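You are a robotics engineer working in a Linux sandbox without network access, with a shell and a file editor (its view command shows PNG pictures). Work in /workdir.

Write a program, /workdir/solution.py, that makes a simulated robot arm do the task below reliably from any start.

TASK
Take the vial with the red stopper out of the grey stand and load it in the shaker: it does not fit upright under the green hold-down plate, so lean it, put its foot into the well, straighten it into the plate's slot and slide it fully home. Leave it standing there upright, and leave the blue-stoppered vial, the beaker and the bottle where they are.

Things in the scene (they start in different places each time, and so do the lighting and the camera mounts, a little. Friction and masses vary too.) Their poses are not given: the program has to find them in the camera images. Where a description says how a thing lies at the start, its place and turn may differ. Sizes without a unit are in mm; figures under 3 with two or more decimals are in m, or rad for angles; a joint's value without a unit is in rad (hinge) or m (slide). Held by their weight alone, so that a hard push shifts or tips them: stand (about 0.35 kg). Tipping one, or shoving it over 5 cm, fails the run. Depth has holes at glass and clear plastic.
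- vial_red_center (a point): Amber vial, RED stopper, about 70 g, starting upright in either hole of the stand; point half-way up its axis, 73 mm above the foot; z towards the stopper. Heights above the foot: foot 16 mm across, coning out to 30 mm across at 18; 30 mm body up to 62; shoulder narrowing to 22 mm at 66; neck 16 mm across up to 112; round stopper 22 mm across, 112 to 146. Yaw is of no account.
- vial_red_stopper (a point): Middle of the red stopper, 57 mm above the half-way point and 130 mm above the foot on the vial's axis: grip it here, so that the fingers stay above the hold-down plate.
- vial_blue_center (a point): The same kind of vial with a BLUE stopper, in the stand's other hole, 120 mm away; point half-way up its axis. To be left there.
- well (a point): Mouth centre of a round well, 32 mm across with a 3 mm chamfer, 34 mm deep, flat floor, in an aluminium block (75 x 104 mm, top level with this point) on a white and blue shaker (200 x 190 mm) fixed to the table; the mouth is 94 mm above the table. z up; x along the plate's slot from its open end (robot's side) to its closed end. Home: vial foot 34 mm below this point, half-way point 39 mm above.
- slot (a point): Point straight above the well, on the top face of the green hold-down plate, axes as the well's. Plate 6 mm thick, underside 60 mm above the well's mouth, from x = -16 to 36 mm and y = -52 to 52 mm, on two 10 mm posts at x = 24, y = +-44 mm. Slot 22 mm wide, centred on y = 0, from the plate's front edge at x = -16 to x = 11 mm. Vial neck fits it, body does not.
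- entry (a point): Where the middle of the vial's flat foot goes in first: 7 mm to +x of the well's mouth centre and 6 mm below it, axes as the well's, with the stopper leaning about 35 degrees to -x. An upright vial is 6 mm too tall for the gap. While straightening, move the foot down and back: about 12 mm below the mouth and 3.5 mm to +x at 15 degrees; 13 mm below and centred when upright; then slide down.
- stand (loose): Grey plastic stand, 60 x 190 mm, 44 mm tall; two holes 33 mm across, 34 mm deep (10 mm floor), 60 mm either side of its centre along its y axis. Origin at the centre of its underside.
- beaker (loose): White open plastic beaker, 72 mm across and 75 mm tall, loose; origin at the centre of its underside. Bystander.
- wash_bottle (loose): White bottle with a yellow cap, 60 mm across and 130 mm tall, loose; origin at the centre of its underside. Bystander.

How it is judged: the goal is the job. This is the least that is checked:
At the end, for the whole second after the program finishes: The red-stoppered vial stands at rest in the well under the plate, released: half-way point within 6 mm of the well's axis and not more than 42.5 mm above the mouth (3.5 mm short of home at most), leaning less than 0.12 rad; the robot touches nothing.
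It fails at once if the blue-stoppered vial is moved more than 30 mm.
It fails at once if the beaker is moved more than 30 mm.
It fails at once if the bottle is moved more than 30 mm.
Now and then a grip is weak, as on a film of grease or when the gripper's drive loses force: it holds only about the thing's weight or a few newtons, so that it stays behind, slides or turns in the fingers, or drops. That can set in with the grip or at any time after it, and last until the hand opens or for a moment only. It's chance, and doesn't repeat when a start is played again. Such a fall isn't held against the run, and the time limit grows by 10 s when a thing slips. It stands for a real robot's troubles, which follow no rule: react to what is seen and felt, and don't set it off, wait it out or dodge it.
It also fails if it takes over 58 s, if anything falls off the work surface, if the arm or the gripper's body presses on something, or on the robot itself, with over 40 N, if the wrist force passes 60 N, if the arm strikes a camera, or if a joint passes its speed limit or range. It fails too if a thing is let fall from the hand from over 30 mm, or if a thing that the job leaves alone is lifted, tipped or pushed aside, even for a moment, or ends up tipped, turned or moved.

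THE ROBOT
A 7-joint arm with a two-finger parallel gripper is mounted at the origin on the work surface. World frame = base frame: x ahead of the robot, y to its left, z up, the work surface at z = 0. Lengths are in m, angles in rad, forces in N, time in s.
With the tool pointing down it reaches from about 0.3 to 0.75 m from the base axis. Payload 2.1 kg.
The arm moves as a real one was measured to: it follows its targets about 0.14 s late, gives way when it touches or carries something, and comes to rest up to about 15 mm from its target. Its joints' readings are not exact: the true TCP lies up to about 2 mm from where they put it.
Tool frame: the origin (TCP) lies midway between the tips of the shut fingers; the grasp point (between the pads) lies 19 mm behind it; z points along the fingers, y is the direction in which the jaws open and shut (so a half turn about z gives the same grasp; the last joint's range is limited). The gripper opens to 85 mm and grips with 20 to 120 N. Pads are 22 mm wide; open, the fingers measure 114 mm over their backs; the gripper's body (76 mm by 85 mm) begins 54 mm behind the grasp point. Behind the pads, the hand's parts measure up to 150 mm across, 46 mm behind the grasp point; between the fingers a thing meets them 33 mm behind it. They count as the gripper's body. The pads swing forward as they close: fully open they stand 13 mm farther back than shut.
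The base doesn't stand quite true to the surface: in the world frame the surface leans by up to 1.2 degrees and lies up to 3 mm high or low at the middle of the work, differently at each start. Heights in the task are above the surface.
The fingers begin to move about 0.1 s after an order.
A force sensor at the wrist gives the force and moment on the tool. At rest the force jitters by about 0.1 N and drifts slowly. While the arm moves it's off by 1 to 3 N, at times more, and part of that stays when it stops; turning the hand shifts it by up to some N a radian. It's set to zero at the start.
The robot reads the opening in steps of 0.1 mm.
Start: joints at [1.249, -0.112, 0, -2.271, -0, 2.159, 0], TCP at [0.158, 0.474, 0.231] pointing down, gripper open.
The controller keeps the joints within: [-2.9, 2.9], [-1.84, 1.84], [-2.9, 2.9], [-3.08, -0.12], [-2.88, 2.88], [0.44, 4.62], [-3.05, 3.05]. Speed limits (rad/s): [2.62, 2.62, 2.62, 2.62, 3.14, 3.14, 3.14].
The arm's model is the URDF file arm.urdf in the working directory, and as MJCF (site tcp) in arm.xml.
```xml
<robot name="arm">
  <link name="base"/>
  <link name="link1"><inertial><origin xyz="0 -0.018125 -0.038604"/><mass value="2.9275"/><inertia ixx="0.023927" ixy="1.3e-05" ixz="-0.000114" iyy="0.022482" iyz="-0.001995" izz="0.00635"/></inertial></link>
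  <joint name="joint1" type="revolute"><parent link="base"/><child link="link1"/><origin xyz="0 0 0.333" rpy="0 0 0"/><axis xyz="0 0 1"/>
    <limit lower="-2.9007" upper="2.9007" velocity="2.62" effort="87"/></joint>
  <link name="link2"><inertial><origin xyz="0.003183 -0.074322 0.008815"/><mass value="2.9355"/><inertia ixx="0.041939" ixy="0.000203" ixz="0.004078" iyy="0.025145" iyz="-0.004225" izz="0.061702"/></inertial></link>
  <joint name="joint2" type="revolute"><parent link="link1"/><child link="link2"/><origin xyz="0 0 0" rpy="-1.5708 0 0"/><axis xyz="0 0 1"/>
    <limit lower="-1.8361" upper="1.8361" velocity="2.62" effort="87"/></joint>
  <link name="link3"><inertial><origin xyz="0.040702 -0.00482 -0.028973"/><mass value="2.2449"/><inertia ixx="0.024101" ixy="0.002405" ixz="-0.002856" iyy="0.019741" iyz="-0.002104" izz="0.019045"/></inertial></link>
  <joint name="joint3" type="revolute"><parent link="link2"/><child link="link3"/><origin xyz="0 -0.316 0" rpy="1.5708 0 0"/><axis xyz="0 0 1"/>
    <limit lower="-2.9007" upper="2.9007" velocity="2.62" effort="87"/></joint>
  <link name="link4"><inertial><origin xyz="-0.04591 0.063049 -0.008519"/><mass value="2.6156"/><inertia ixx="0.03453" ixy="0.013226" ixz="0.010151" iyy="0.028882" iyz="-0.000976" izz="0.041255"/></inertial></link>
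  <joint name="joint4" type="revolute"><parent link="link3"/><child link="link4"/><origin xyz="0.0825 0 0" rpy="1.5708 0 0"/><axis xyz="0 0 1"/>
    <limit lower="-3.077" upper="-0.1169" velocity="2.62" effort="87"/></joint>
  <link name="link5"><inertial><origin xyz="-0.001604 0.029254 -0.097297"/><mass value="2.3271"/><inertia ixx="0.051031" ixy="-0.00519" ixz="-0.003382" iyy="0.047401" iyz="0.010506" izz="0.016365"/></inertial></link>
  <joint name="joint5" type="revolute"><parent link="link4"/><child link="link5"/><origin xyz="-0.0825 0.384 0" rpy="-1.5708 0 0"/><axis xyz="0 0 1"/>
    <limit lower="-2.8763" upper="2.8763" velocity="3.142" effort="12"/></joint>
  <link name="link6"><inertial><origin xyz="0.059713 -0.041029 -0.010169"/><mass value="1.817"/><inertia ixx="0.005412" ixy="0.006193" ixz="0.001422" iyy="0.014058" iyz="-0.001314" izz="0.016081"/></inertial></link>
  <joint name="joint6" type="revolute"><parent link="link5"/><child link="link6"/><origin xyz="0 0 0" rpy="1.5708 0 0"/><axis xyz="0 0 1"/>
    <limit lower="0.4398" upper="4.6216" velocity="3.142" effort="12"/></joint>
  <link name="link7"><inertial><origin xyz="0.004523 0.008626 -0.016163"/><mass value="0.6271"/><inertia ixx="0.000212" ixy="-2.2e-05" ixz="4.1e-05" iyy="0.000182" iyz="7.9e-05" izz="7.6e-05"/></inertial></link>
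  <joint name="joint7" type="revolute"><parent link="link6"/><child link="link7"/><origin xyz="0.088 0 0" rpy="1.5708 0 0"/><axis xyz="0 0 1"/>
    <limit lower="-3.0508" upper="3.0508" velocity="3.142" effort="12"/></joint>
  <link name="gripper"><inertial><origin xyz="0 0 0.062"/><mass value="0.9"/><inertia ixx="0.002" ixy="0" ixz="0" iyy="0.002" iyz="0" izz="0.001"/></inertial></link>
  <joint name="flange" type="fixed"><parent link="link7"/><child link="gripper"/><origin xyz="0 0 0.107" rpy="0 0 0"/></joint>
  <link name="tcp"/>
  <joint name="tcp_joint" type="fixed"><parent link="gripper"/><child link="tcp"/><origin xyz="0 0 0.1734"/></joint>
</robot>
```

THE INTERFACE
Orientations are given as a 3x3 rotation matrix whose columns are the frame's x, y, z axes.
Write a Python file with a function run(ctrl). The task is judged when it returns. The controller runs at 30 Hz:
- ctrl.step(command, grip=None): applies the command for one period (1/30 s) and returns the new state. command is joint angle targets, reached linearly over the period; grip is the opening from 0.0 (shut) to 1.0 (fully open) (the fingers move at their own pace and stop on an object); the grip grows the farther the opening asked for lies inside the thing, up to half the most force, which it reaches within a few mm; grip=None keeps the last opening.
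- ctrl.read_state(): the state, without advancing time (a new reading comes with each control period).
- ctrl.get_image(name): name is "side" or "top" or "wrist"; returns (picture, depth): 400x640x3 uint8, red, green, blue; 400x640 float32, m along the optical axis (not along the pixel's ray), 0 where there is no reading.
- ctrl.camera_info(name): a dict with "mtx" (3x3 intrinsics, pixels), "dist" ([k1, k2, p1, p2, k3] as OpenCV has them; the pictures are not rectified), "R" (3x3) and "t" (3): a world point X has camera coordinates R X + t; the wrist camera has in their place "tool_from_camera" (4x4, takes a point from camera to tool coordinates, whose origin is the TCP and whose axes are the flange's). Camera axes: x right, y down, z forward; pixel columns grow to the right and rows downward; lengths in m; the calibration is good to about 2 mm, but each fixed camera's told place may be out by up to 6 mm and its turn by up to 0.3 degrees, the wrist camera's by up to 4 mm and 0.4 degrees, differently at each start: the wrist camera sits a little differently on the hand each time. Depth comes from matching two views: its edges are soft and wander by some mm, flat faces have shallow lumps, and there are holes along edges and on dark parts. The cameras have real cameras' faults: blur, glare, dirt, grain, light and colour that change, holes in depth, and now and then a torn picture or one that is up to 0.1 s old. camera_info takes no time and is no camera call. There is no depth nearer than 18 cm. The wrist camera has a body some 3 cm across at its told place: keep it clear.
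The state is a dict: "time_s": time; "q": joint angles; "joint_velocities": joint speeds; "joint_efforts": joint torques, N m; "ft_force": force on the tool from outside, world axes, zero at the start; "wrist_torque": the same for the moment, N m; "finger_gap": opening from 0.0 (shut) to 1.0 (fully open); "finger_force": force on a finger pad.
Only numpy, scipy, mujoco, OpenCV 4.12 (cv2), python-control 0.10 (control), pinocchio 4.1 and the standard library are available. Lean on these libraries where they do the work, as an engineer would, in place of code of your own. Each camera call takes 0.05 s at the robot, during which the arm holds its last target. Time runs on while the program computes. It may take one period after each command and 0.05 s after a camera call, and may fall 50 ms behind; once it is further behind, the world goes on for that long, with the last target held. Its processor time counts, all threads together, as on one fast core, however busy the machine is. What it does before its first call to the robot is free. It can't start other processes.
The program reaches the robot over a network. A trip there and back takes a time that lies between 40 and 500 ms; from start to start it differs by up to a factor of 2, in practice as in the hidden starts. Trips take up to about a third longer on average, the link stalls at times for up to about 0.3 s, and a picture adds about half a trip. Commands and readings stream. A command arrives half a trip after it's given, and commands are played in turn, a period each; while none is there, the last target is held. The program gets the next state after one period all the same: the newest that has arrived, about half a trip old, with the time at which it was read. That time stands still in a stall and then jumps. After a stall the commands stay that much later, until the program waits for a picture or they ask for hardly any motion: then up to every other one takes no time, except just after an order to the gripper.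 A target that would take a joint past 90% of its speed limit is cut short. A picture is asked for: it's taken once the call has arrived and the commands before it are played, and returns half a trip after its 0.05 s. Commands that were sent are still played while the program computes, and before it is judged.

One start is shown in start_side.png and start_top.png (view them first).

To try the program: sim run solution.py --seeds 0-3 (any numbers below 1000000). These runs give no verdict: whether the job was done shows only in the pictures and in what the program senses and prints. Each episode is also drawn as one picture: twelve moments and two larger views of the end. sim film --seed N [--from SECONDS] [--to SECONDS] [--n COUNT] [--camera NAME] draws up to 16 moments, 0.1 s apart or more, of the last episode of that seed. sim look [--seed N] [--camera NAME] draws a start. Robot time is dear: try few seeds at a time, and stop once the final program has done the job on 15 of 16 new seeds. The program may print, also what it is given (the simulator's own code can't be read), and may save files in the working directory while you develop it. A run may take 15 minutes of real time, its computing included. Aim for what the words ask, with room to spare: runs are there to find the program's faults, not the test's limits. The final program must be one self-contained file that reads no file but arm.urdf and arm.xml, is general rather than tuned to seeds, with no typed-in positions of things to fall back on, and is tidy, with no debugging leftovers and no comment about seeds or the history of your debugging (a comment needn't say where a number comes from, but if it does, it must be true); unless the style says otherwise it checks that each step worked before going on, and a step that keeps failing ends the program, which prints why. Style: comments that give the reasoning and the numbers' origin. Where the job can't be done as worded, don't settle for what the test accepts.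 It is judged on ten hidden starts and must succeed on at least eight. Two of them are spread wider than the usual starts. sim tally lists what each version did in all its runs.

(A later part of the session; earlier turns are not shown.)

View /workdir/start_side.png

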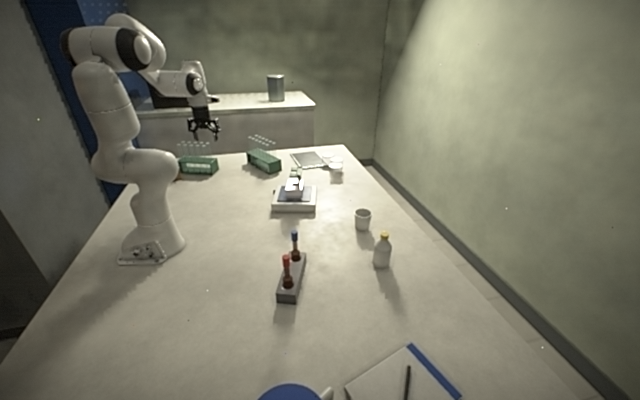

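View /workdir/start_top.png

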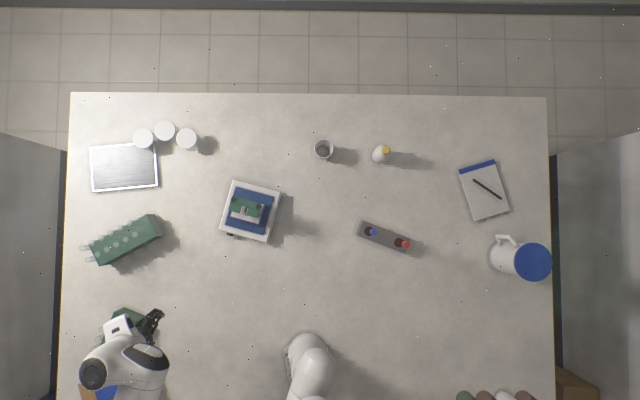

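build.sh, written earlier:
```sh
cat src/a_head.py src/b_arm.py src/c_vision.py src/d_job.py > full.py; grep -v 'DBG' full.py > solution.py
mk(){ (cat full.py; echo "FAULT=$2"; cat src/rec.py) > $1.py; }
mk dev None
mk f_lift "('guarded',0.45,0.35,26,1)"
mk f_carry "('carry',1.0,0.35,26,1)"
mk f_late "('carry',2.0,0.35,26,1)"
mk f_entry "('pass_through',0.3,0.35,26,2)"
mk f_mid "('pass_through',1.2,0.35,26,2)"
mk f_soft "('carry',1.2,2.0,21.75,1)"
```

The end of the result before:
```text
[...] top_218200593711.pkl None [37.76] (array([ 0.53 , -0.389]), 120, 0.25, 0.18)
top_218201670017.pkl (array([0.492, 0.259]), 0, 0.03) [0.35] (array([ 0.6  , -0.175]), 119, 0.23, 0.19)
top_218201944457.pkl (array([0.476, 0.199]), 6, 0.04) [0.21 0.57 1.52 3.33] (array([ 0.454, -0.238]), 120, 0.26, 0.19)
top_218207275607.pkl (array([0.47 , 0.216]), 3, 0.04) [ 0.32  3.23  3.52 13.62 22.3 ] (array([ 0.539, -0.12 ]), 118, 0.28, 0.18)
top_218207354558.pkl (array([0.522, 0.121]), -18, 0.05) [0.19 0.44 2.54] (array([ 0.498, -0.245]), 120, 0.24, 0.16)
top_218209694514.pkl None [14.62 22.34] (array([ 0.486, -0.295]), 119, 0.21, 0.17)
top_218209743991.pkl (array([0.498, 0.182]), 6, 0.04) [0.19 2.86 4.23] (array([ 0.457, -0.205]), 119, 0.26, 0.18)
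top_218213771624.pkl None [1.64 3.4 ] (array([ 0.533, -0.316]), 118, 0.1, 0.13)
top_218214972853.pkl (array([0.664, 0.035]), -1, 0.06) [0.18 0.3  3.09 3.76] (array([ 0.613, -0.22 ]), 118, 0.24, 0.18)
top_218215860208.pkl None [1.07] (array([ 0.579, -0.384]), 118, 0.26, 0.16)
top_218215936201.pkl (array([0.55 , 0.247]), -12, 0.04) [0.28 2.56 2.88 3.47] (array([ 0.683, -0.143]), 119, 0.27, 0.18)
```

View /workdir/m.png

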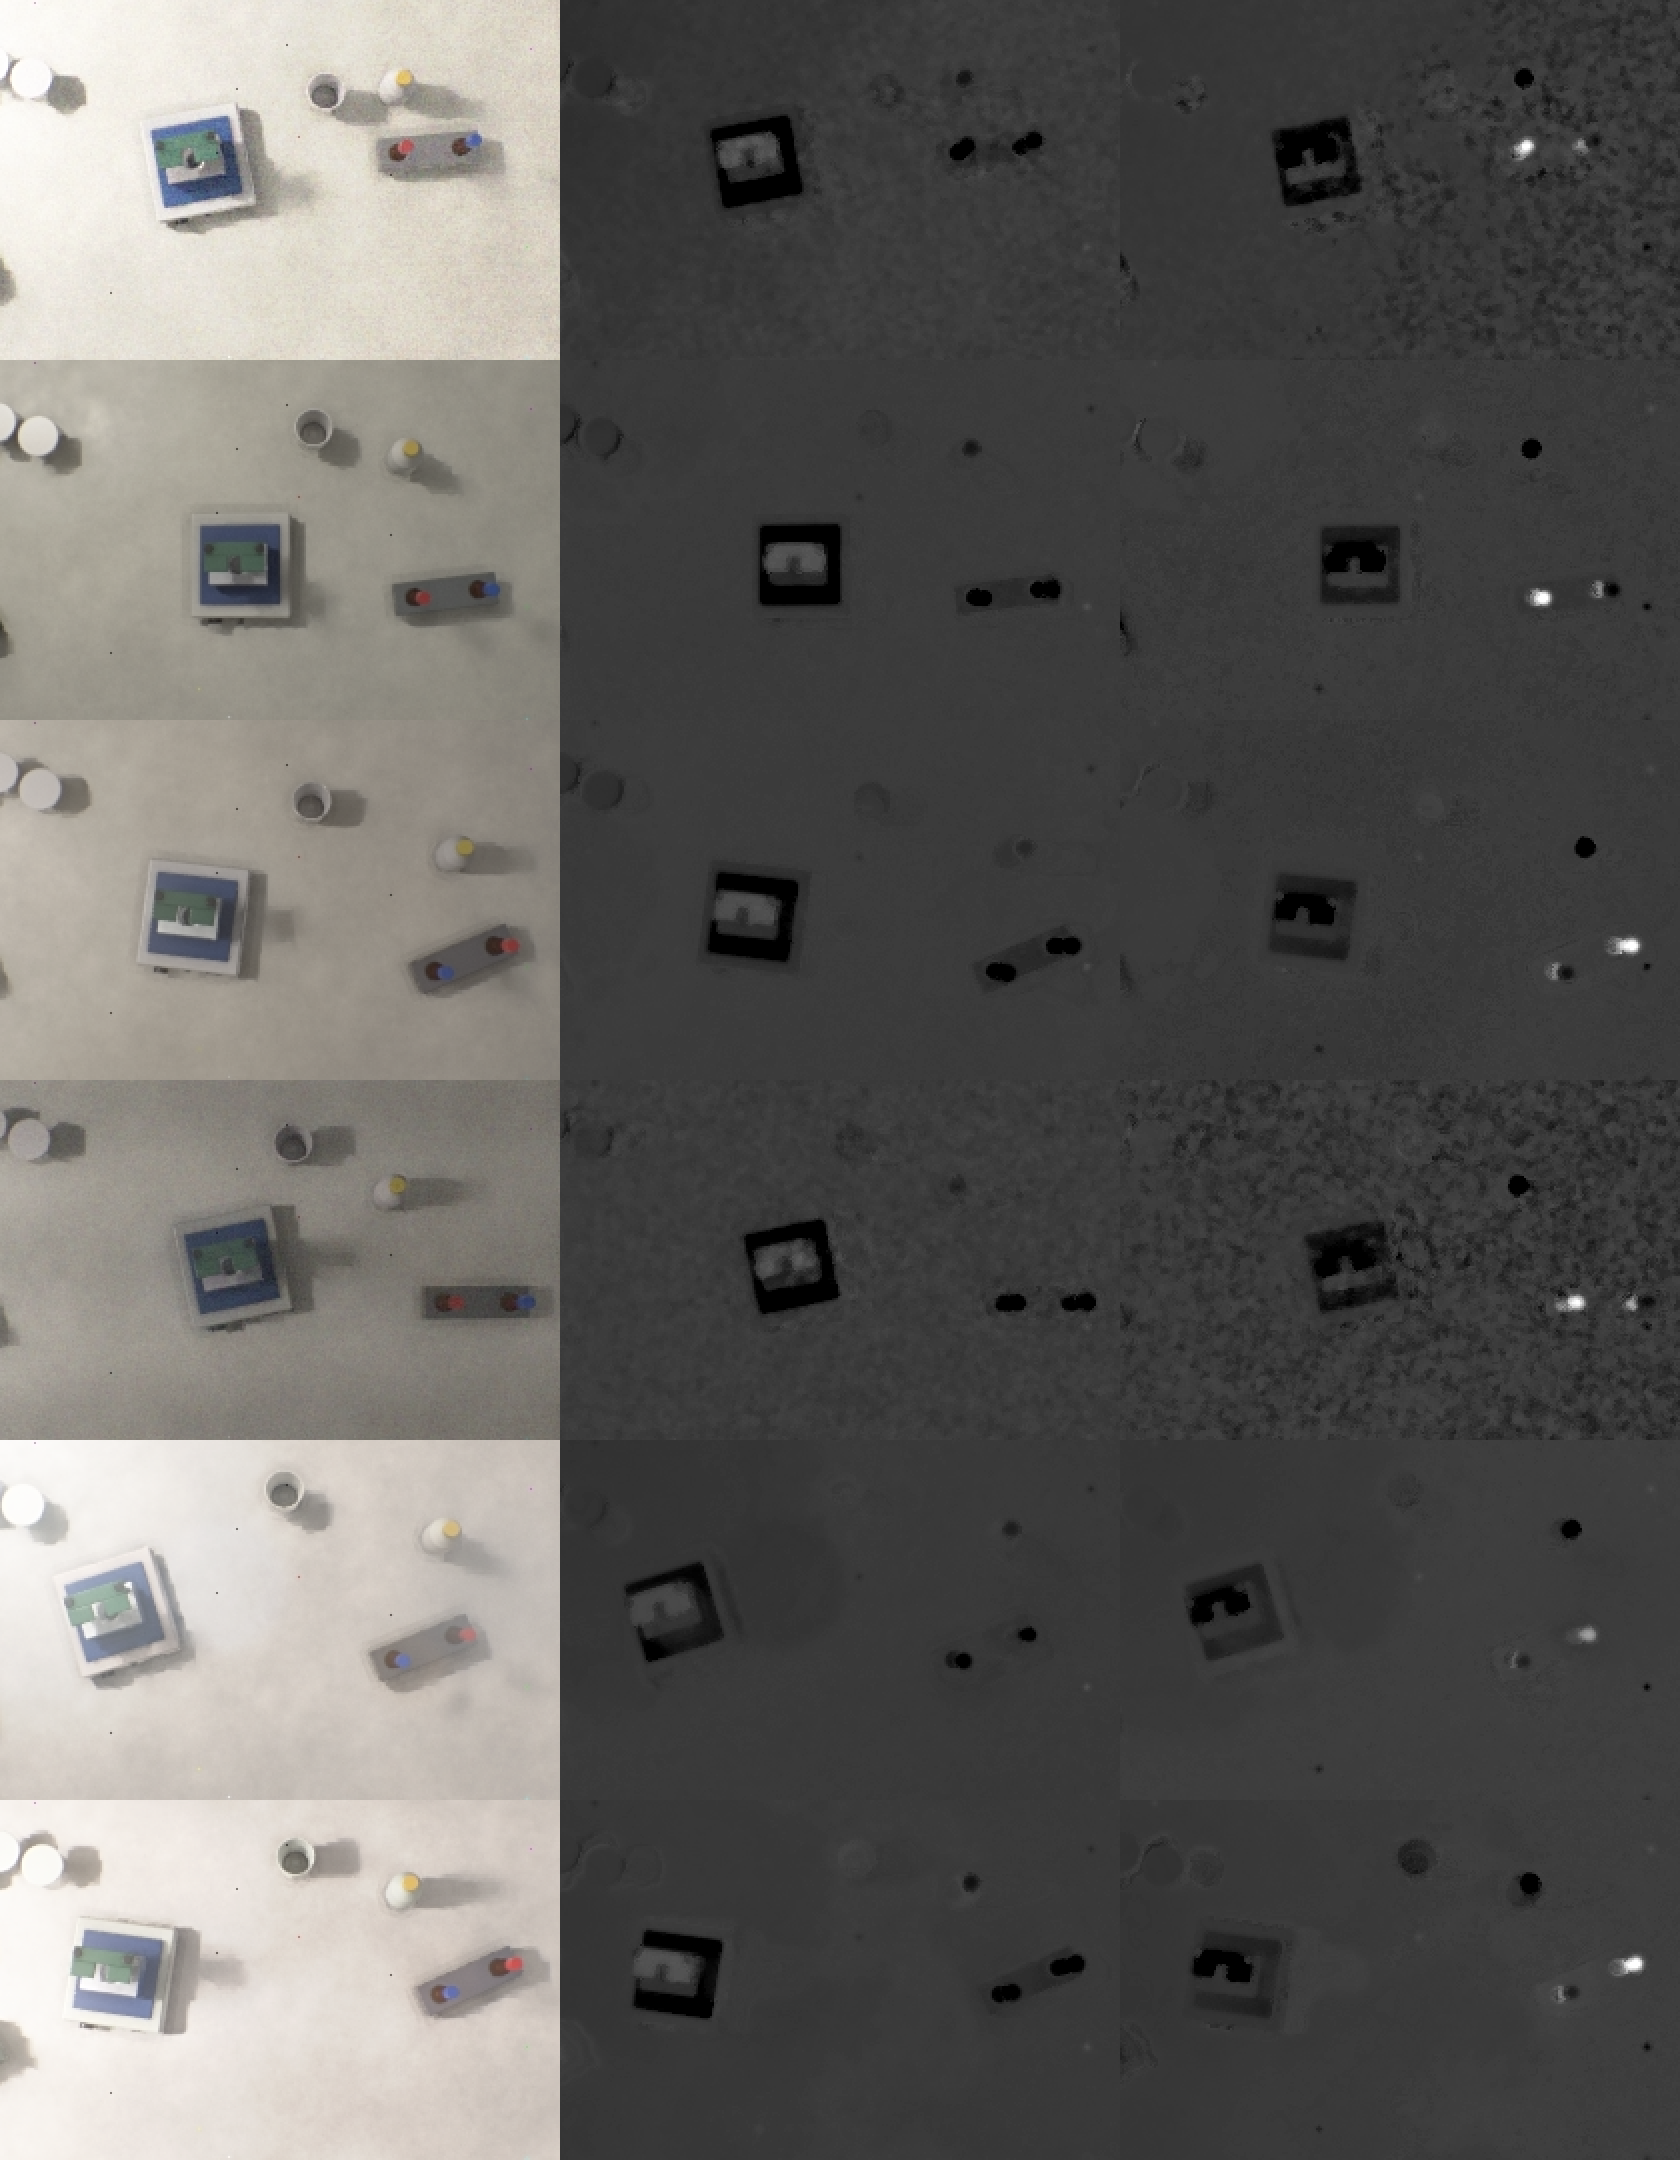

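```bash
cd /workdir; python - <<'E'
s=open('src/c_vision.py').read()
s=s.replace('lambda: g - np.maximum(r, b),','lambda: g - np.maximum(r, (r + b) / 2),     # the plate is a bluish green')
a=s.index('def green_patches');b=s.index('def spot_shaker')
s=s[:a]+s[b:]
s=s.replace("for pixels in green_patches(view, least):",'for pixels in view.blobs("green", (0.015, 0.025, 0.04, 0.06, 0.085), least):')
a=s.index('    def blobs');b=s.index('    def shows')
s=s[:a]+'''    def blobs(self, name, levels, least):
        """Pixel lists of a colour's patches, largest first; at each of several levels, as glare and haze vary."""
        image = self.colour(name)
        for level in levels:
            _, labels, stats, _ = cv2.connectedComponentsWithStats((image > level).astype(np.uint8))
            for i in 1 + np.argsort(-stats[1:, cv2.CC_STAT_AREA])[:30]:
                x, y, w, h, area = stats[i]
                if area >= least:
                    yield np.argwhere(labels[y:y + h, x:x + w] == i)[:, ::-1] + [x, y]

    def stopper_patches(self):
        """Red patches in a wrist picture. Glass has no depth, which trims off any amber that passed for red."""
        for pixels in self.blobs("red", (0.14, 0.06), 350):
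            solid = pixels[self.depth[pixels[:, 1], pixels[:, 0]] > 0]
            yield solid if len(solid) > 0.4 * len(pixels) else pixels

'''+s[b:]
a=s.index('    def candidates');b=s.index('    blues = ')
s=s[:a]+'''    def candidates(name):
        for pixels in view.blobs(name, (0.05, 0.09, 0.14, 0.2), 8):
            point = view.at_height(pixels.mean(0), table, height)[0]
            if len(pixels) < 200 and 0.25 < np.hypot(*point[:2]) < 0.9:
                yield point, height_misfit(view, pixels, table, height)

'''+s[b:]
s=s.replace('''        pixel[1] -= border(pixel''','''        pixel[1] -= border(pixel''')
open('src/c_vision.py','w').write(s)

s=open('src/b_arm.py').read()
s=s.replace("JOINT_LOW = np.array([-2.9, -1.84, -2.9, -3.08, -2.88, 0.44, -3.05])","# Joint 6 could go down to 0.44, but that folds the hand and its camera against the forearm.\nJOINT_LOW = np.array([-2.9, -1.84, -2.9, -3.08, -2.88, 0.9, -3.05])")
s=s.replace('''    def jacobian(''','''    def forearm(self, q):
        """Points along forearm and wrist, which are about 70 mm in radius."""
        self.fk(q)
        elbow, wrist, last = (self.data.body(name).xpos for name in ("link4", "link6", "link7"))
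        return np.vstack([np.linspace(elbow, wrist, 5), last])

    def jacobian(''')
open('src/b_arm.py','w').write(s)

s=open('src/d_job.py').read()
s=s.replace('''                self.calibrated = True
''','''                self.calibrated = True
                if self.well_leaning is not None:
                    # A shadow spoilt the first try, so the well was measured with this error.
                    self.well = self.well_leaning = pose(self.well[:3, :3] @ FLIP @ error) @ self.well
''')
s=s.replace('''        self.held = None                # tool_from_vial, while it is gripped
''','''        self.table = None
        self.clutter = None             # points on the things that stand on the table
        self.red_before = None          # where the first top picture was red
        self.hole = None                # the vial's foot when it is in the stand
        self.well = None                # as measured with the hand upright
        self.well_leaning = None        # and with the hand leaning
        self.tilt = 0.0                 # of the hand against the vial's axis
        self.held = None                # tool_from_vial, while it is gripped
''')
s=s.replace('for pixels in view.blobs("red", 0.12, 350)[:2]:','for pixels in islice(view.stopper_patches(), 4):')
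s=s.replace('view.blobs("red", 0.1, 6)','view.blobs("red", (0.14, 0.07), 6)')
s=s.replace('''            patches = view.blobs("red", 0.12, 350)
            points = view.cloud(patches[0][::8]) if patches else []
''','''            patch = next(view.stopper_patches(), None)
            points = [] if patch is None else view.cloud(patch[::8])
''')
s=s.replace('''                                  blue + lathe((6, 30))[::4]])''','''                                  blue + lathe((6, 30))[::4], BASE])''')
s=s.replace('''

class Slip(''','''BASE = lathe((450, 200))    # the rim of the arm's own column, generously


class Slip(''')
a=s.index('    def clearance');b=s.index('    def grip(')
s=s[:a]+'''    def clearance(self, q, floor):
        """Room round hand and forearm. Each point of the clutter higher than floor counts as a column."""
        forearm = self.arm.forearm(q)
        balls = np.vstack([apply(self.arm.fk(q), HAND[:, :3]), forearm[2:]])
        radii = np.r_[HAND[:, 3], np.full(len(forearm) - 2, 70 * MM)]
        offsets = balls[:, None] - self.clutter[self.clutter[:, 2] > floor]
        offsets[..., 2] = np.maximum(offsets[..., 2], 0)
        beside = np.linalg.norm(offsets, axis=2).min(1) - radii
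        below = (self.table.height(balls) - radii)[radii > 20 * MM]     # the fingers are placed with care
        return min(beside.min(), below.min())

'''+s[b:]
a=s.index('    def take_loose');b=s.index('    def tool_at')
s=s[:a]+'''    def plan_loose(self, vial):
        """The grip on a fallen vial that has most room, both there and at the stand.

        The nearer the hand is to the vial's axis, the less it must tilt to stand
        the vial up. A negative tilt has the glass on the camera's side, where it
        can be measured, so those come first.
        """
        floor, best = apply(vial, GRASP_POINT)[2] - 3 * MM, None
        for tilt in np.array([-45, -60, -75, -90, 50, 70, 90, -105]) * DEG:
            upright = vial @ pose(R=rot("z", np.pi if tilt < 0 else 0))      # the vial's x starts upwards
            # So near the tips that their lowest corner stays 3 mm above what the vial lies on.
            hold = grasp(tilt, (8 * MM - 8 * MM * abs(np.cos(tilt))) / abs(np.sin(tilt)) + 1.5 * MM)
            target = upright @ hold
            try:
                above = self.arm.solve(self.raised(backed_off(target, 45 * MM), 0.18))
                near = self.arm.ik(backed_off(target, 45 * MM), above)
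                there = self.arm.ik(target, near)
                self.arm.ik(self.raised(target, 0.28 - self.table.height(target[:3, 3])), there)
                room, at_stand = self.stand_up_pose(hold)
            except Unreachable:
                continue
            room = min(room, self.clearance(near, floor), self.clearance(there, floor))
            if best is None or room > best[0]:
                best = room, upright, target, above, at_stand
            if room > 8 * MM:
                break
        if best is None or best[0] < -3 * MM:       # the balls are that much fatter than the hand
            raise Failure("the vial lies where the hand cannot get at it")
        return best[1:]

    def take_loose(self, vial):
        """Stands a fallen vial in the stand, from where the usual grip can be had."""
        vial, target, above, at_stand = self.plan_loose(vial)
        self.arm.swing(above)
        self.grip(vial, target, RELEASE_OPENING)
        height = self.table.height(target[:3, 3])
        if not self.guarded([self.raised(target, 0.02), self.raised(target, 0.28 - height)], [0.4, 1.0]):
            raise Slip("the fallen vial does not come free")
        if not self.arm.swing(at_stand, self.lost):
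            self.arm.stay()
            raise Slip("the vial fell on the way")
        self.put_in_stand()

    def stand_up_pose(self, hold):
        """(room, joint angles) for holding the vial upright over the stand, from its freest side."""
        options = []
        for yaw in np.arange(12) * 30 * DEG:
            above, inside = (self.over_hole(heading(yaw), height) @ hold for height in (0.19, STAND_FLOOR))
            try:
                q = self.arm.solve(above)
                low = self.arm.ik(inside, q)
                self.arm.ik(backed_off(inside, 40 * MM), low)
            except Unreachable:
                continue
            ease = min(np.minimum(low - JOINT_LOW, JOINT_HIGH - low).min(), 0.5)
            room = self.clearance(low, self.hole[2] + 15 * MM)
            options.append((min(room, 0.03) + 0.04 * ease - 0.003 * np.abs(q - self.arm.ref).max(), room, q))
        if not options:
            raise Unreachable(pose(self.hole))
        return max(options, key=lambda option: option[0])[1:]

    def return_to_stand(self):
        """Back from the shaker. A vial that has turned in the fingers needs a leaning hand to be upright."""
        bearing = np.arctan2(self.hole[1], self.hole[0])
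        for turn in np.array([0, 45, -45, 90, -90]) * DEG:
            above, inside = (self.over_hole(heading(bearing + turn), h) for h in (CARRY_HEIGHT, STAND_FLOOR))
            tool = inside @ inv(self.held)
            if self.arm.is_easy(tool) and self.clearance(self.arm.solve(tool), self.hole[2] + 15 * MM) > 10 * MM:
                try:
                    self.carry(above)
                except Unreachable:     # found in planning, before any motion
                    continue
                return self.put_in_stand()
        raise Failure("the vial has turned in the fingers and cannot be taken back to the stand")

'''+s[b:]
s=s.replace('''                self.carry(self.over_hole(self.hole))
                self.put_in_stand()
''','''                self.return_to_stand()
''')
a=s.index('        for _ in range(3):\n            self.guarded([tool_for(58');b=s.index('    def plan_loose')
s=s[:a]+'''        def go(height):
            way = np.linalg.norm(pose_error(tool_for(height), self.arm.target) * np.repeat([1, 0.15], 3))
            self.guarded([tool_for(height)], [0.4 + way / 0.15])

        # With the wrist tilted far the other way the stopper hides the glass; then only touch tells.
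        in_sight = self.held[0, 2] > -np.sin(30 * DEG)
        for _ in range(3):
            for height in (90 * MM, 60 * MM):       # the last is 16 mm above the stand's top
                go(height)
                if in_sight and self.check_held()[1] > 3 * MM:
                    go(height)
            self.guarded([tool_for(STAND_FLOOR - 3 * MM)], [1.2], limit=4.0, learn=False)
            if (self.arm.tool @ self.held)[2, 3] - self.hole[2] < 15 * MM:
                return
        raise Failure("the vial will not go back into the stand")

'''+s[b:]
s=s.replace('''        if not self.arm.follow(poses, self.lost):
            self.arm.stay()
            raise Slip("the vial fell on the way")
''','''        before = self.arm.force
        if not self.arm.follow(poses, lambda: self.lost() or np.linalg.norm(self.arm.force - before) > 2 * JAM_FORCE):
            self.arm.stay()
            raise Slip("the vial fell on the way" if self.lost() else "the vial met something on the way")
''')
open('src/d_job.py','w').write(s)
s=open('src/a_head.py').read()
s=s.replace("from collections import deque\n","from collections import deque\nfrom itertools import islice\n");open('src/a_head.py','w').write(s)
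E
sh build.sh; sed -i 's/green_patches(v,60)/v.blobs("green",(0.015, 0.025, 0.04, 0.06, 0.085),60)/' t3.py; python t3.py
cat > kin2.py <<'E'
from solution import *
import pickle,glob,time
np.set_printoptions(precision=2,suppress=True,linewidth=160)
r=np.random.default_rng(0);res=[]
for f in sorted(glob.glob('data/top_*'))[:12]:
    o=pickle.load(open(f,'rb'))
    class C:
        def read_state(s): return dict(time_s=0,q=np.array([1.249,-0.112,0,-2.271,0,2.159,0]),ft_force=np.zeros(3),finger_gap=.24,finger_force=59)
        def camera_info(s,n): return o['info'].get(n,dict(tool_from_camera=np.eye(4)))
        def get_image(s,n): return o['pics'][0][1]
    j=Job(C());j.survey()
    for k in range(8):
        if k<4: foot=apply(j.well,[r.uniform(-.2,-.13),r.uniform(-.08,.08),0]);ax=heading(np.pi+np.arctan2(j.well[1,0],j.well[0,0])+r.normal()*.5)
        else: u=r.uniform(.3,.6);foot=j.hole*(1-u)+u*apply(j.well,[-.15,0,0]);ax=heading(r.uniform(0,6.3))
        foot=j.table.at(foot,.016);v=pose(foot,frame(ax-.04*j.up,j.up));t=time.time()
        try: u,T,q,qs=j.plan_loose(v);h=inv(u)@T;s='tilt %.0f'%np.degrees(np.arctan2(-h[0,2],-h[2,2]))+str(q)+str(qs)
        except Failure as e: s='FAIL'
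        print(k,apply(v,GRASP_POINT)[:2],ax[:2],s,round(time.time()-t,2))
E
python kin2.py
```

```text
run_217059675.pkl (array([0.486, 0.28 ]), 16, 0.06) [0.12 0.14 0.18 0.9  3.31] (array([ 0.431, -0.18 ]), 120, 0.25, 0.15)
run_217189046.pkl (array([0.583, 0.247]), 1, 0.04) [0.14 0.26 0.57 1.69 3.34] (array([ 0.564, -0.22 ]), 121, 0.22, 0.18)
run_217189923.pkl (array([0.658, 0.2  ]), -16, 0.08) [0.05 0.07 0.18 0.25 3.18] (array([ 0.486, -0.26 ]), 120, 0.24, 0.16)
run_217190617.pkl (array([0.645, 0.29 ]), -14, 0.05) [0.07 0.13 0.15 3.82 4.12] (array([ 0.477, -0.368]), 120, 0.25, 0.17)
run_217192422.pkl (array([0.484, 0.224]), -5, 0.06) [0.1  0.19 0.22 1.5  3.09] (array([ 0.585, -0.304]), 119, 0.24, 0.18)
run_217224128.pkl (array([0.54 , 0.142]), -3, 0.07) [0.12 0.14 0.25 0.3  2.45] (array([ 0.49 , -0.178]), 121, 0.22, 0.16)
run_217224415.pkl (array([0.528, 0.114]), -10, 0.06) [0.09 0.14 0.16 3.33 3.35] (array([ 0.549, -0.253]), 121, 0.29, 0.19)
run_217578456.pkl (array([0.642, 0.153]), 8, 0.05) [0.09 0.2  0.22 2.95 3.26] (array([ 0.65 , -0.222]), 119, 0.21, 0.17)
run_217579441.pkl (array([0.559, 0.233]), -12, 0.06) [0.09 0.15 0.18 0.78 1.24] (array([ 0.486, -0.29 ]), 119, 0.24, 0.18)
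run_217580079.pkl (array([0.488, 0.082]), -16, 0.04) [0.1  0.13 0.32 3.42 3.63] (array([ 0.556, -0.332]), 120, 0.18, 0.15)
run_217580306.pkl (array([0.501, 0.157]), 12, 0.05) [0.08 0.12 0.24 2.83 3.5 ] (array([ 0.587, -0.199]), 122, 0.27, 0.18)
run_217908856.pkl (array([0.599, 0.314]), -10, 0.06) [0.11 0.11 0.17 0.47 3.29] (array([ 0.481, -0.383]), 119, 0.26, 0.19)
run_218006276.pkl (array([0.626, 0.284]), -8, 0.05) [0.14 0.2  0.23 1.56 2.57] (array([ 0.572, -0.322]), 118, 0.24, 0.17)
run_218047334.pkl (array([0.52 , 0.249]), 11, 0.05) [0.1  0.14 0.26 1.52 2.85] (array([ 0.467, -0.392]), 119, 0.27, 0.18)
run_218086051.pkl (array([0.634, 0.124]), -17, 0.06) [0.13 0.16 0.24 3.21 3.39] (array([ 0.458, -0.259]), 120, 0.25, 0.19)
top_218185721367.pkl (array([0.524, 0.101]), 12, 0.05) [0.14 0.15 0.23 1.02 1.34] (array([ 0.438, -0.443]), 120, 0.24, 0.18)
top_218185794266.pkl (array([0.605, 0.171]), 1, 0.06) [0.14 0.18 0.23 2.92 3.05] (array([ 0.589, -0.187]), 120, 0.27, 0.21)
top_218185980031.pkl (array([0.507, 0.133]), -13, 0.07) [0.07 0.11 0.14 0.18 1.41] (array([ 0.529, -0.259]), 118, 0.25, 0.18)
top_218186037719.pkl (array([0.456, 0.148]), -6, 0.05) [0.11 0.2  0.2  1.6  1.66] (array([ 0.558, -0.298]), 121, 0.23, 0.16)
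top_218192404744.pkl (array([0.639, 0.284]), 0, 0.05) [0.1  0.11 0.34 2.49 3.01] (array([ 0.49 , -0.281]), 119, 0.25, 0.16)
top_218192466331.pkl (array([0.543, 0.08 ]), -2, 0.05) [0.1  0.12 0.23 1.55 1.68] (array([ 0.473, -0.243]), 120, 0.26, 0.2)
top_218192555968.pkl (array([0.665, 0.182]), -15, 0.07) [0.09 0.1  0.15 0.4  2.7 ] (array([ 0.537, -0.072]), 120, 0.23, 0.18)
top_218194132791.pkl (array([0.582, 0.09 ]), 7, 0.07) [0.14 0.17 0.24 0.31 1.3 ] (array([ 0.478, -0.206]), 120, 0.23, 0.17)
top_218200349148.pkl (array([0.58 , 0.196]), -6, 0.05) [0.07 0.12 0.15 3.21 3.33] (array([ 0.616, -0.261]), 119, 0.26, 0.19)
top_218200593711.pkl (array([0.569, 0.165]), -6, 0.04) [0.1  0.19 0.96 3.   3.06] (array([ 0.53 , -0.389]), 120, 0.25, 0.18)
top_218201670017.pkl (array([0.492, 0.262]), 0, 0.04) [0.17 0.17 1.04 3.69 4.09] (array([ 0.6  , -0.175]), 119, 0.23, 0.19)
top_218201944457.pkl (array([0.477, 0.198]), 6, 0.07) [0.12 0.14 0.17 0.36 1.49] (array([ 0.454, -0.238]), 120, 0.26, 0.19)
top_218207275607.pkl (array([0.47 , 0.214]), 5, 0.06) [0.13 0.16 0.25 0.43 3.22] (array([ 0.539, -0.12 ]), 118, 0.28, 0.18)
top_218207354558.pkl (array([0.522, 0.118]), -18, 0.06) [0.14 0.18 0.26 0.83 1.74] (array([ 0.498, -0.245]), 120, 0.24, 0.16)
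top_218209694514.pkl (array([0.558, 0.092]), 13, 0.04) [0.13 0.15 1.11 1.12 1.37] (array([ 0.486, -0.295]), 119, 0.21, 0.17)
top_218209743991.pkl (array([0.499, 0.184]), 8, 0.06) [0.09 0.11 0.15 0.49 1.8 ] (array([ 0.457, -0.205]), 119, 0.26, 0.18)
top_218213771624.pkl (array([0.595, 0.301]), 12, 0.03) [0.1  0.13 1.16 1.51 2.77] (array([ 0.534, -0.316]), 120, 0.1, 0.13)
top_218214972853.pkl (array([0.666, 0.033]), -5, 0.08) [0.11 0.15 0.17 0.18 3.22] (array([ 0.613, -0.22 ]), 118, 0.24, 0.18)
top_218215860208.pkl (array([0.589, 0.322]), -10, 0.04) [0.15 0.2  1.04 1.07 3.45] (array([ 0.579, -0.384]), 118, 0.26, 0.16)
top_218215936201.pkl (array([0.552, 0.249]), -9, 0.06) [0.12 0.17 0.2  2.92 3.95] (array([ 0.683, -0.143]), 119, 0.27, 0.18)
0 [ 0.27 -0.03] [-0.86 -0.51] FAIL 0.34
1 [0.2  0.06] [-0.92 -0.38] FAIL 0.19
2 [0.23 0.12] [-0.99  0.14] FAIL 0.32
3 [0.26 0.09] [-0.97 -0.23] FAIL 0.16
4 [ 0.53 -0.13] [0.98 0.21] tilt -60[-0.13  0.57  0.   -1.36 -0.18  1.39 -0.33][-1.04 -0.03  0.   -2.27  1.42  2.28 -2.03] 0.21
5 [ 0.47 -0.06] [0.45 0.89] tilt -75[ 0.03 -0.08  0.   -2.26 -0.3   2.03 -0.93][-1.22  0.36  0.   -1.87  1.27  1.59 -2.25] 0.3
6 [ 0.28 -0.19] [-0.96 -0.27] tilt -105[-0.48 -0.46  0.   -2.62 -0.16  1.99  2.47][-1.27  0.61  0.   -1.84  1.58  1.22 -2.42] 0.56
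7 [ 0.3  -0.18] [-0.89  0.46] FAIL 0.15
0 [0.29 0.15] [-0.95  0.32] tilt -105[ 0.37 -0.51  0.   -2.66  0.15  1.97 -2.52][-0.74  0.3   0.   -2.33  1.96  1.48 -2.67] 0.58
1 [0.32 0.18] [-1.   -0.06] tilt -90[ 0.54 -0.55  0.   -2.72 -0.04  2.21 -2.64][ 0.06  0.08  0.   -2.41 -1.96  1.83  2.56] 0.32
2 [0.35 0.27] [-0.98  0.22] tilt -45[ 1.09 -0.39  0.   -2.77 -1.14  2.24 -1.02][-0.27 -0.18  0.   -2.41  1.03  2.92 -1.22] 0.15
3 [0.32 0.21] [-1.    0.09] tilt -60[ 0.83 -0.76  0.   -2.99 -0.74  2.45 -1.69][-0.08 -0.09  0.   -2.33 -1.47  2.34  2.04] 0.19
4 [ 0.52 -0.19] [-0.17 -0.99] tilt 70[-0.54  0.15  0.   -1.98  0.4   1.98 -2.14][ 0.11  0.25  0.   -1.96 -1.24  1.69 -0.92] 1.47
5 [0.48 0.1 ] [-0.37  0.93] tilt -60[ 0.5  -0.1   0.   -2.36 -0.66  2.09 -1.07][-0.08 -0.09  0.   -2.33 -1.47  2.34  2.04] 1.08
6 [ 0.63 -0.11] [ 0.78 -0.63] tilt 90[-0.18  0.33  0.   -1.71  0.03  2.01 -2.66][ 0.06  0.08  0.   -2.41 -1.96  1.83 -0.58] 0.59
7 [0.43 0.12] [-0.63  0.78] tilt -45[ 0.75 -0.22  0.   -2.59 -0.97  2.04 -0.89][-0.27 -0.18  0.   -2.41  1.03  2.92 -1.22] 0.08
0 [0.23 0.09] [-0.9  -0.43] FAIL 0.06
1 [0.21 0.2 ] [-0.93  0.38] tilt -45[ 1.54 -0.67  0.   -2.92 -0.78  1.79 -0.85][-0.34 -0.21  0.   -2.37 -1.01  2.56  1.46] 0.27
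2 [0.23 0.11] [-0.78 -0.62] FAIL 0.06
3 [0.29 0.31] [-0.67  0.74] tilt -45[ 1.28  0.    0.   -2.28 -0.68  1.72 -0.73][-0.34 -0.21  0.   -2.37 -1.01  2.56  1.46] 0.08
4 [0.55 0.03] [0.93 0.36] FAIL 0.61
5 [0.54 0.02] [0.58 0.81] FAIL 0.77
6 [ 0.49 -0.2 ] [ 0.3  -0.95] tilt -75[-0.49  0.18  0.   -1.89  0.21  1.83  0.7 ][-0.01  0.51  0.   -1.6  -1.07  1.28  2.23] 0.28
7 [ 0.59 -0.06] [0.95 0.32] tilt -60[ 0.    0.8   0.   -0.95 -0.18  1.21 -0.34][-0.3  -0.21  0.   -2.44 -1.54  2.5   1.96] 0.11
0 [0.19 0.03] [-0.72 -0.69] FAIL 0.04
1 [0.17 0.17] [-0.97  0.24] FAIL 0.03
2 [0.15 0.21] [-0.98 -0.21] FAIL 0.14
3 [0.14 0.16] [-0.97 -0.23] FAIL 0.03
4 [ 0.58 -0.13] [ 0.96 -0.27] FAIL 0.56
5 [ 0.33 -0.03] [-0.89  0.45] FAIL 0.3
6 [ 0.57 -0.07] [ 1.   -0.01] tilt -60[-0.11  0.74  0.   -1.06 -0.04  1.24 -0.1 ][-0.81  0.1   0.   -2.08  1.25  2.04 -2.03] 0.13
7 [0.29 0.01] [-0.97  0.24] FAIL 0.05
0 [0.36 0.27] [-0.99 -0.1 ] tilt -45[ 0.81 -0.59  0.   -2.93 -1.37  2.64 -1.27][-0.6  -0.31  0.   -2.48  1.    2.65 -1.39] 0.05
1 [0.38 0.34] [-0.86  0.51] tilt -45[ 1.14 -0.02  0.   -2.33 -0.92  1.98 -0.93][-0.6  -0.31  0.   -2.48  1.    2.65 -1.39] 0.05
2 [0.36 0.31] [-0.96 -0.29] tilt -45[ 0.75 -0.5   0.   -2.87 -1.56  2.82 -1.26][-0.6  -0.31  0.   -2.48  1.    2.65 -1.39] 0.05
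3 [0.4  0.25] [-0.66 -0.75] tilt -45[ 0.62 -0.51  0.   -2.87  1.73  2.97  1.26][-0.6  -0.31  0.   -2.48  1.    2.65 -1.39] 0.05
4 [ 0.58 -0.21] [ 0.67 -0.75] tilt -60[-0.46  0.91  0.   -0.75  0.22  1.14  0.42][-0.88 -0.08  0.   -2.27  1.2   1.99 -2.06] 0.1
5 [0.61 0.02] [ 0.97 -0.25] tilt -75[-0.    0.53  0.   -1.35  0.07  1.59  0.24][-0.98  0.38  0.   -1.79  1.09  1.36 -2.27] 0.12
6 [ 0.62 -0.11] [ 0.99 -0.15] tilt -75[-0.17  0.6   0.   -1.24 -0.    1.54 -0.01][-0.98  0.38  0.   -1.79  1.09  1.36 -2.27] 0.12
7 [ 0.55 -0.08] [ 0.45 -0.89] tilt -90[-0.15  0.07  0.   -2.05  0.03  2.09  0.93][-1.02  0.5   0.   -1.77  1.24  1.2  -2.33] 0.3
0 [0.25 0.01] [-0.98 -0.22] FAIL 0.06
1 [0.3  0.12] [-0.84  0.54] tilt -105[ 0.22 -0.55  0.   -2.69  0.18  1.99 -2.44][-1.02  0.57  0.   -1.91  1.35  1.05 -2.47] 0.11
2 [0.26 0.2 ] [-0.93  0.38] tilt -45[ 1.37 -0.67  0.   -2.95 -0.89  1.93 -0.9 ][-0.38 -0.39  0.   -2.58 -1.04  2.63  1.49] 0.03
3 [0.27 0.08] [-0.99 -0.16] FAIL 0.06
4 [ 0.56 -0.06] [0.99 0.1 ] tilt -90[-0.11  0.12  0.   -2.01  0.    2.09 -0.21][-1.01  0.07  0.   -2.44  1.61  1.58 -2.51] 0.45
5 [ 0.3  -0.08] [-1.   -0.09] tilt -105[-0.22 -0.49  0.   -2.63 -0.06  1.93  2.86][-1.02  0.57  0.   -1.91  1.35  1.05 -2.47] 0.13
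6 [ 0.55 -0.  ] [0.91 0.4 ] FAIL 0.68
7 [ 0.55 -0.01] [0.91 0.41] FAIL 0.75
0 [0.36 0.2 ] [-0.99 -0.13] tilt -75[ 0.55 -0.6   0.   -2.83 -0.19  2.51 -2.57][ 0.35  0.24  0.   -2.01 -1.14  1.48  2.31] 0.09
1 [0.43 0.29] [-0.56  0.83] tilt -45[ 1.    0.21  0.   -2.04 -0.75  1.77 -0.82][-0.13 -0.38  0.   -2.6  -0.97  2.81  1.24] 0.03
2 [0.45 0.28] [-0.56  0.83] tilt -45[ 0.96  0.21  0.   -2.04 -0.78  1.79 -0.85][-0.13 -0.38  0.   -2.6  -0.97  2.81  1.24] 0.04
3 [0.42 0.32] [-0.71  0.7 ] tilt -45[ 1.05  0.15  0.   -2.13 -0.84  1.87 -0.88][-0.13 -0.38  0.   -2.6  -0.97  2.81  1.24] 0.04
4 [0.5  0.19] [-0.24  0.97] tilt -45[ 0.75  0.31  0.   -1.89 -0.7   1.68 -0.8 ][-0.13 -0.38  0.   -2.6  -0.97  2.81  1.24] 0.04
5 [ 0.58 -0.06] [ 0.43 -0.9 ] FAIL 0.6
6 [0.65 0.04] [ 0.97 -0.24] tilt -75[ 0.02  0.72  0.   -1.07  0.08  1.5   0.25][ 0.35  0.24  0.   -2.01 -1.14  1.48  2.31] 0.49
7 [0.41 0.01] [-0.94 -0.33] tilt -75[-0.05 -0.62  0.   -2.85  0.21  2.5   2.6 ][ 0.35  0.24  0.   -2.01 -1.14  1.48  2.31] 0.09
0 [0.29 0.09] [-0.96 -0.28] FAIL 0.06
1 [0.28 0.09] [-0.95 -0.3 ] FAIL 0.06
2 [0.35 0.15] [-0.67  0.74] tilt -45[ 0.97 -0.31  0.   -2.66 -0.87  1.93 -0.84][-0.24 -0.41  0.   -2.57 -1.03  2.49  1.55] 0.04
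3 [ 0.28 -0.04] [-0.79 -0.61] FAIL 0.11
4 [0.44 0.06] [-0.15  0.99] tilt 70[ 0.37 -0.21  0.   -2.42 -0.44  2.07  2.02][ 0.09 -0.04  0.   -2.33 -1.26  1.73 -0.87] 0.53
5 [ 0.58 -0.11] [ 0.94 -0.33] tilt -60[-0.21  0.84  0.   -0.89  0.06  1.17  0.13][ 0.03 -0.11  0.   -2.31 -1.13  1.84  2.15] 0.08
6 [ 0.55 -0.21] [ 0.67 -0.74] tilt -60[-0.47  0.75  0.   -1.04  0.19  1.27  0.38][ 0.03 -0.11  0.   -2.31 -1.13  1.84  2.15] 0.09
7 [ 0.37 -0.03] [-0.74  0.68] tilt -90[-0.05 -0.54  0.   -2.7  -0.04  2.18 -2.43][ 0.16  0.14  0.   -2.33 -1.45  1.46  2.47] 0.17
0 [0.28 0.19] [-0.99 -0.16] tilt -105[ 0.55 -0.38  0.   -2.55  0.07  1.95 -2.78][ 0.04  0.6   0.   -1.84 -1.73  1.33  2.42] 0.5
1 [0.31 0.21] [-0.98  0.21] tilt -45[ 1.13 -0.68  0.   -3.   -1.06  2.17 -1.1 ][-0.28  0.02  0.   -2.12 -1.03  2.51  1.52] 0.09
2 [0.32 0.28] [-1.    0.06] tilt -45[ 1.12 -0.51  0.   -2.89 -1.19  2.31 -1.09][-0.28  0.02  0.   -2.12 -1.03  2.51  1.52] 0.1
3 [0.29 0.24] [-0.94 -0.35] tilt -75[ 0.78 -0.7   0.   -2.92 -0.23  2.47 -2.56][-0.01  0.35  0.   -1.86 -1.38  1.72  2.2 ] 0.12
4 [ 0.65 -0.18] [ 0.74 -0.67] tilt -90[-0.27  0.44  0.   -1.53  0.01  1.93  0.46][ 0.03  0.46  0.   -1.86 -1.57  1.53  2.33] 0.65
5 [ 0.45 -0.12] [-0.48 -0.88] tilt -45[-0.71 -0.08  0.   -2.42  0.89  1.95  0.84][-0.28  0.02  0.   -2.12 -1.03  2.51  1.52] 0.11
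6 [ 0.62 -0.04] [ 0.9  -0.44] tilt -75[-0.1   0.57  0.   -1.31  0.08  1.59  0.34][-0.01  0.35  0.   -1.86 -1.38  1.72  2.2 ] 0.17
7 [ 0.6  -0.11] [ 0.65 -0.76] tilt -60[-0.33  0.8   0.   -0.97  0.28  1.28  0.55][-0.23  0.02  0.   -2.19 -1.53  2.45  1.98] 0.16
0 [0.26 0.15] [-0.98  0.2 ] tilt -105[ 0.41 -0.6   0.   -2.7   0.14  1.92 -2.59][-1.08  0.57  0.   -1.89  1.72  1.34 -2.44] 0.17
1 [0.29 0.15] [-0.98  0.2 ] tilt -105[ 0.38 -0.49  0.   -2.62  0.14  1.94 -2.62][-1.08  0.57  0.   -1.89  1.72  1.34 -2.44] 0.43
2 [0.31 0.23] [-0.94  0.33] tilt -45[ 1.18 -0.53  0.   -2.86 -1.01  2.09 -0.98][-0.37  0.81  0.   -0.83 -0.63  1.17  2.13] 0.11
3 [0.26 0.23] [-0.94  0.33] tilt -45[ 1.36 -0.59  0.   -2.89 -0.91  1.97 -0.91][-0.37  0.81  0.   -0.83 -0.63  1.17  2.13] 0.16
4 [ 0.63 -0.21] [ 1.  -0.1] tilt -75[-0.31  0.75  0.   -1.01 -0.05  1.46 -0.21][-1.03  0.32  0.   -1.91  1.39  1.74 -2.22] 0.16
5 [ 0.61 -0.11] [1.   0.04] tilt -75[-0.16  0.55  0.   -1.33 -0.05  1.59 -0.19][-1.03  0.32  0.   -1.91  1.39  1.74 -2.22] 0.16
6 [ 0.6 -0.1] [ 0.99 -0.12] tilt -75[-0.17  0.52  0.   -1.38 -0.01  1.6  -0.05][-1.03  0.32  0.   -1.91  1.39  1.74 -2.22] 0.15
7 [0.42 0.  ] [-0.43  0.9 ] tilt -45[ 0.5  -0.32  0.   -2.68 -0.97  2.04 -0.9 ][-0.37  0.81  0.   -0.83 -0.63  1.17  2.13] 0.1
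0 [0.18 0.33] [-0.95  0.33] tilt -45[ 1.63 -0.25  0.   -2.58 -0.79  1.85 -0.76][-0.25 -0.15  0.   -2.39  0.98  2.92 -1.14] 0.1
1 [0.21 0.23] [-0.93 -0.36] tilt -105[ 0.76 -0.5   0.   -2.63  0.09  1.92 -2.79][ 0.19  0.57  0.   -1.87 -1.59  1.25  2.43] 0.13
2 [0.28 0.13] [-0.17 -0.98] tilt -105[ 0.61 -0.6   0.   -2.71 -0.18  1.96  2.44][ 0.19  0.57  0.   -1.87 -1.59  1.25  2.43] 0.13
3 [0.2  0.32] [-0.8  0.6] tilt -45[ 1.53 -0.09  0.   -2.41 -0.66  1.73 -0.65][-0.25 -0.15  0.   -2.39  0.98  2.92 -1.14] 0.1
4 [0.58 0.12] [0.85 0.53] tilt -90[ 0.21  0.18  0.   -1.91 -0.02  2.06 -0.33][ 0.18  0.43  0.   -1.9  -1.45  1.45  2.35] 0.67
5 [ 0.59 -0.08] [ 0.71 -0.7 ] tilt -75[-0.23  0.39  0.   -1.6   0.17  1.73  0.5 ][ 0.14  0.31  0.   -1.9  -1.28  1.62  2.24] 0.38
6 [ 0.6  -0.05] [ 0.86 -0.51] tilt -60[-0.19  0.81  0.   -0.93  0.2   1.22  0.36][-0.06 -0.06  0.   -2.28 -1.43  2.33  2.01] 0.2
7 [ 0.58 -0.01] [ 0.87 -0.49] tilt -60[-0.14  0.67  0.   -1.18  0.21  1.33  0.37][-0.06 -0.06  0.   -2.28 -1.43  2.33  2.01] 0.2
0 [0.17 0.15] [-0.94  0.33] FAIL 0.04
1 [0.26 0.31] [-0.61  0.79] tilt -45[ 1.34  0.03  0.   -2.24 -0.61  1.65 -0.65][-0.15 -0.25  0.   -2.35 -0.91  2.03  1.87] 0.06
2 [0.16 0.23] [-0.99  0.15] FAIL 0.23
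3 [0.2  0.17] [-1.   -0.02] FAIL 0.17
4 [0.49 0.06] [0.83 0.55] tilt 90[ 0.13 -0.09  0.   -2.24 -0.03  2.12  2.71][ 0.09  0.05  0.   -2.42 -1.51  1.51 -0.67] 0.85
5 [0.44 0.08] [0.32 0.95] tilt -105[ 0.08 -0.36  0.   -2.55  0.27  2.27 -1.32][-1.04  0.49  0.   -1.98  1.32  1.06 -2.47] 1.08
6 [ 0.26 -0.  ] [-1.    0.06] FAIL 0.18
7 [0.43 0.13] [0.41 0.91] FAIL 0.96
```

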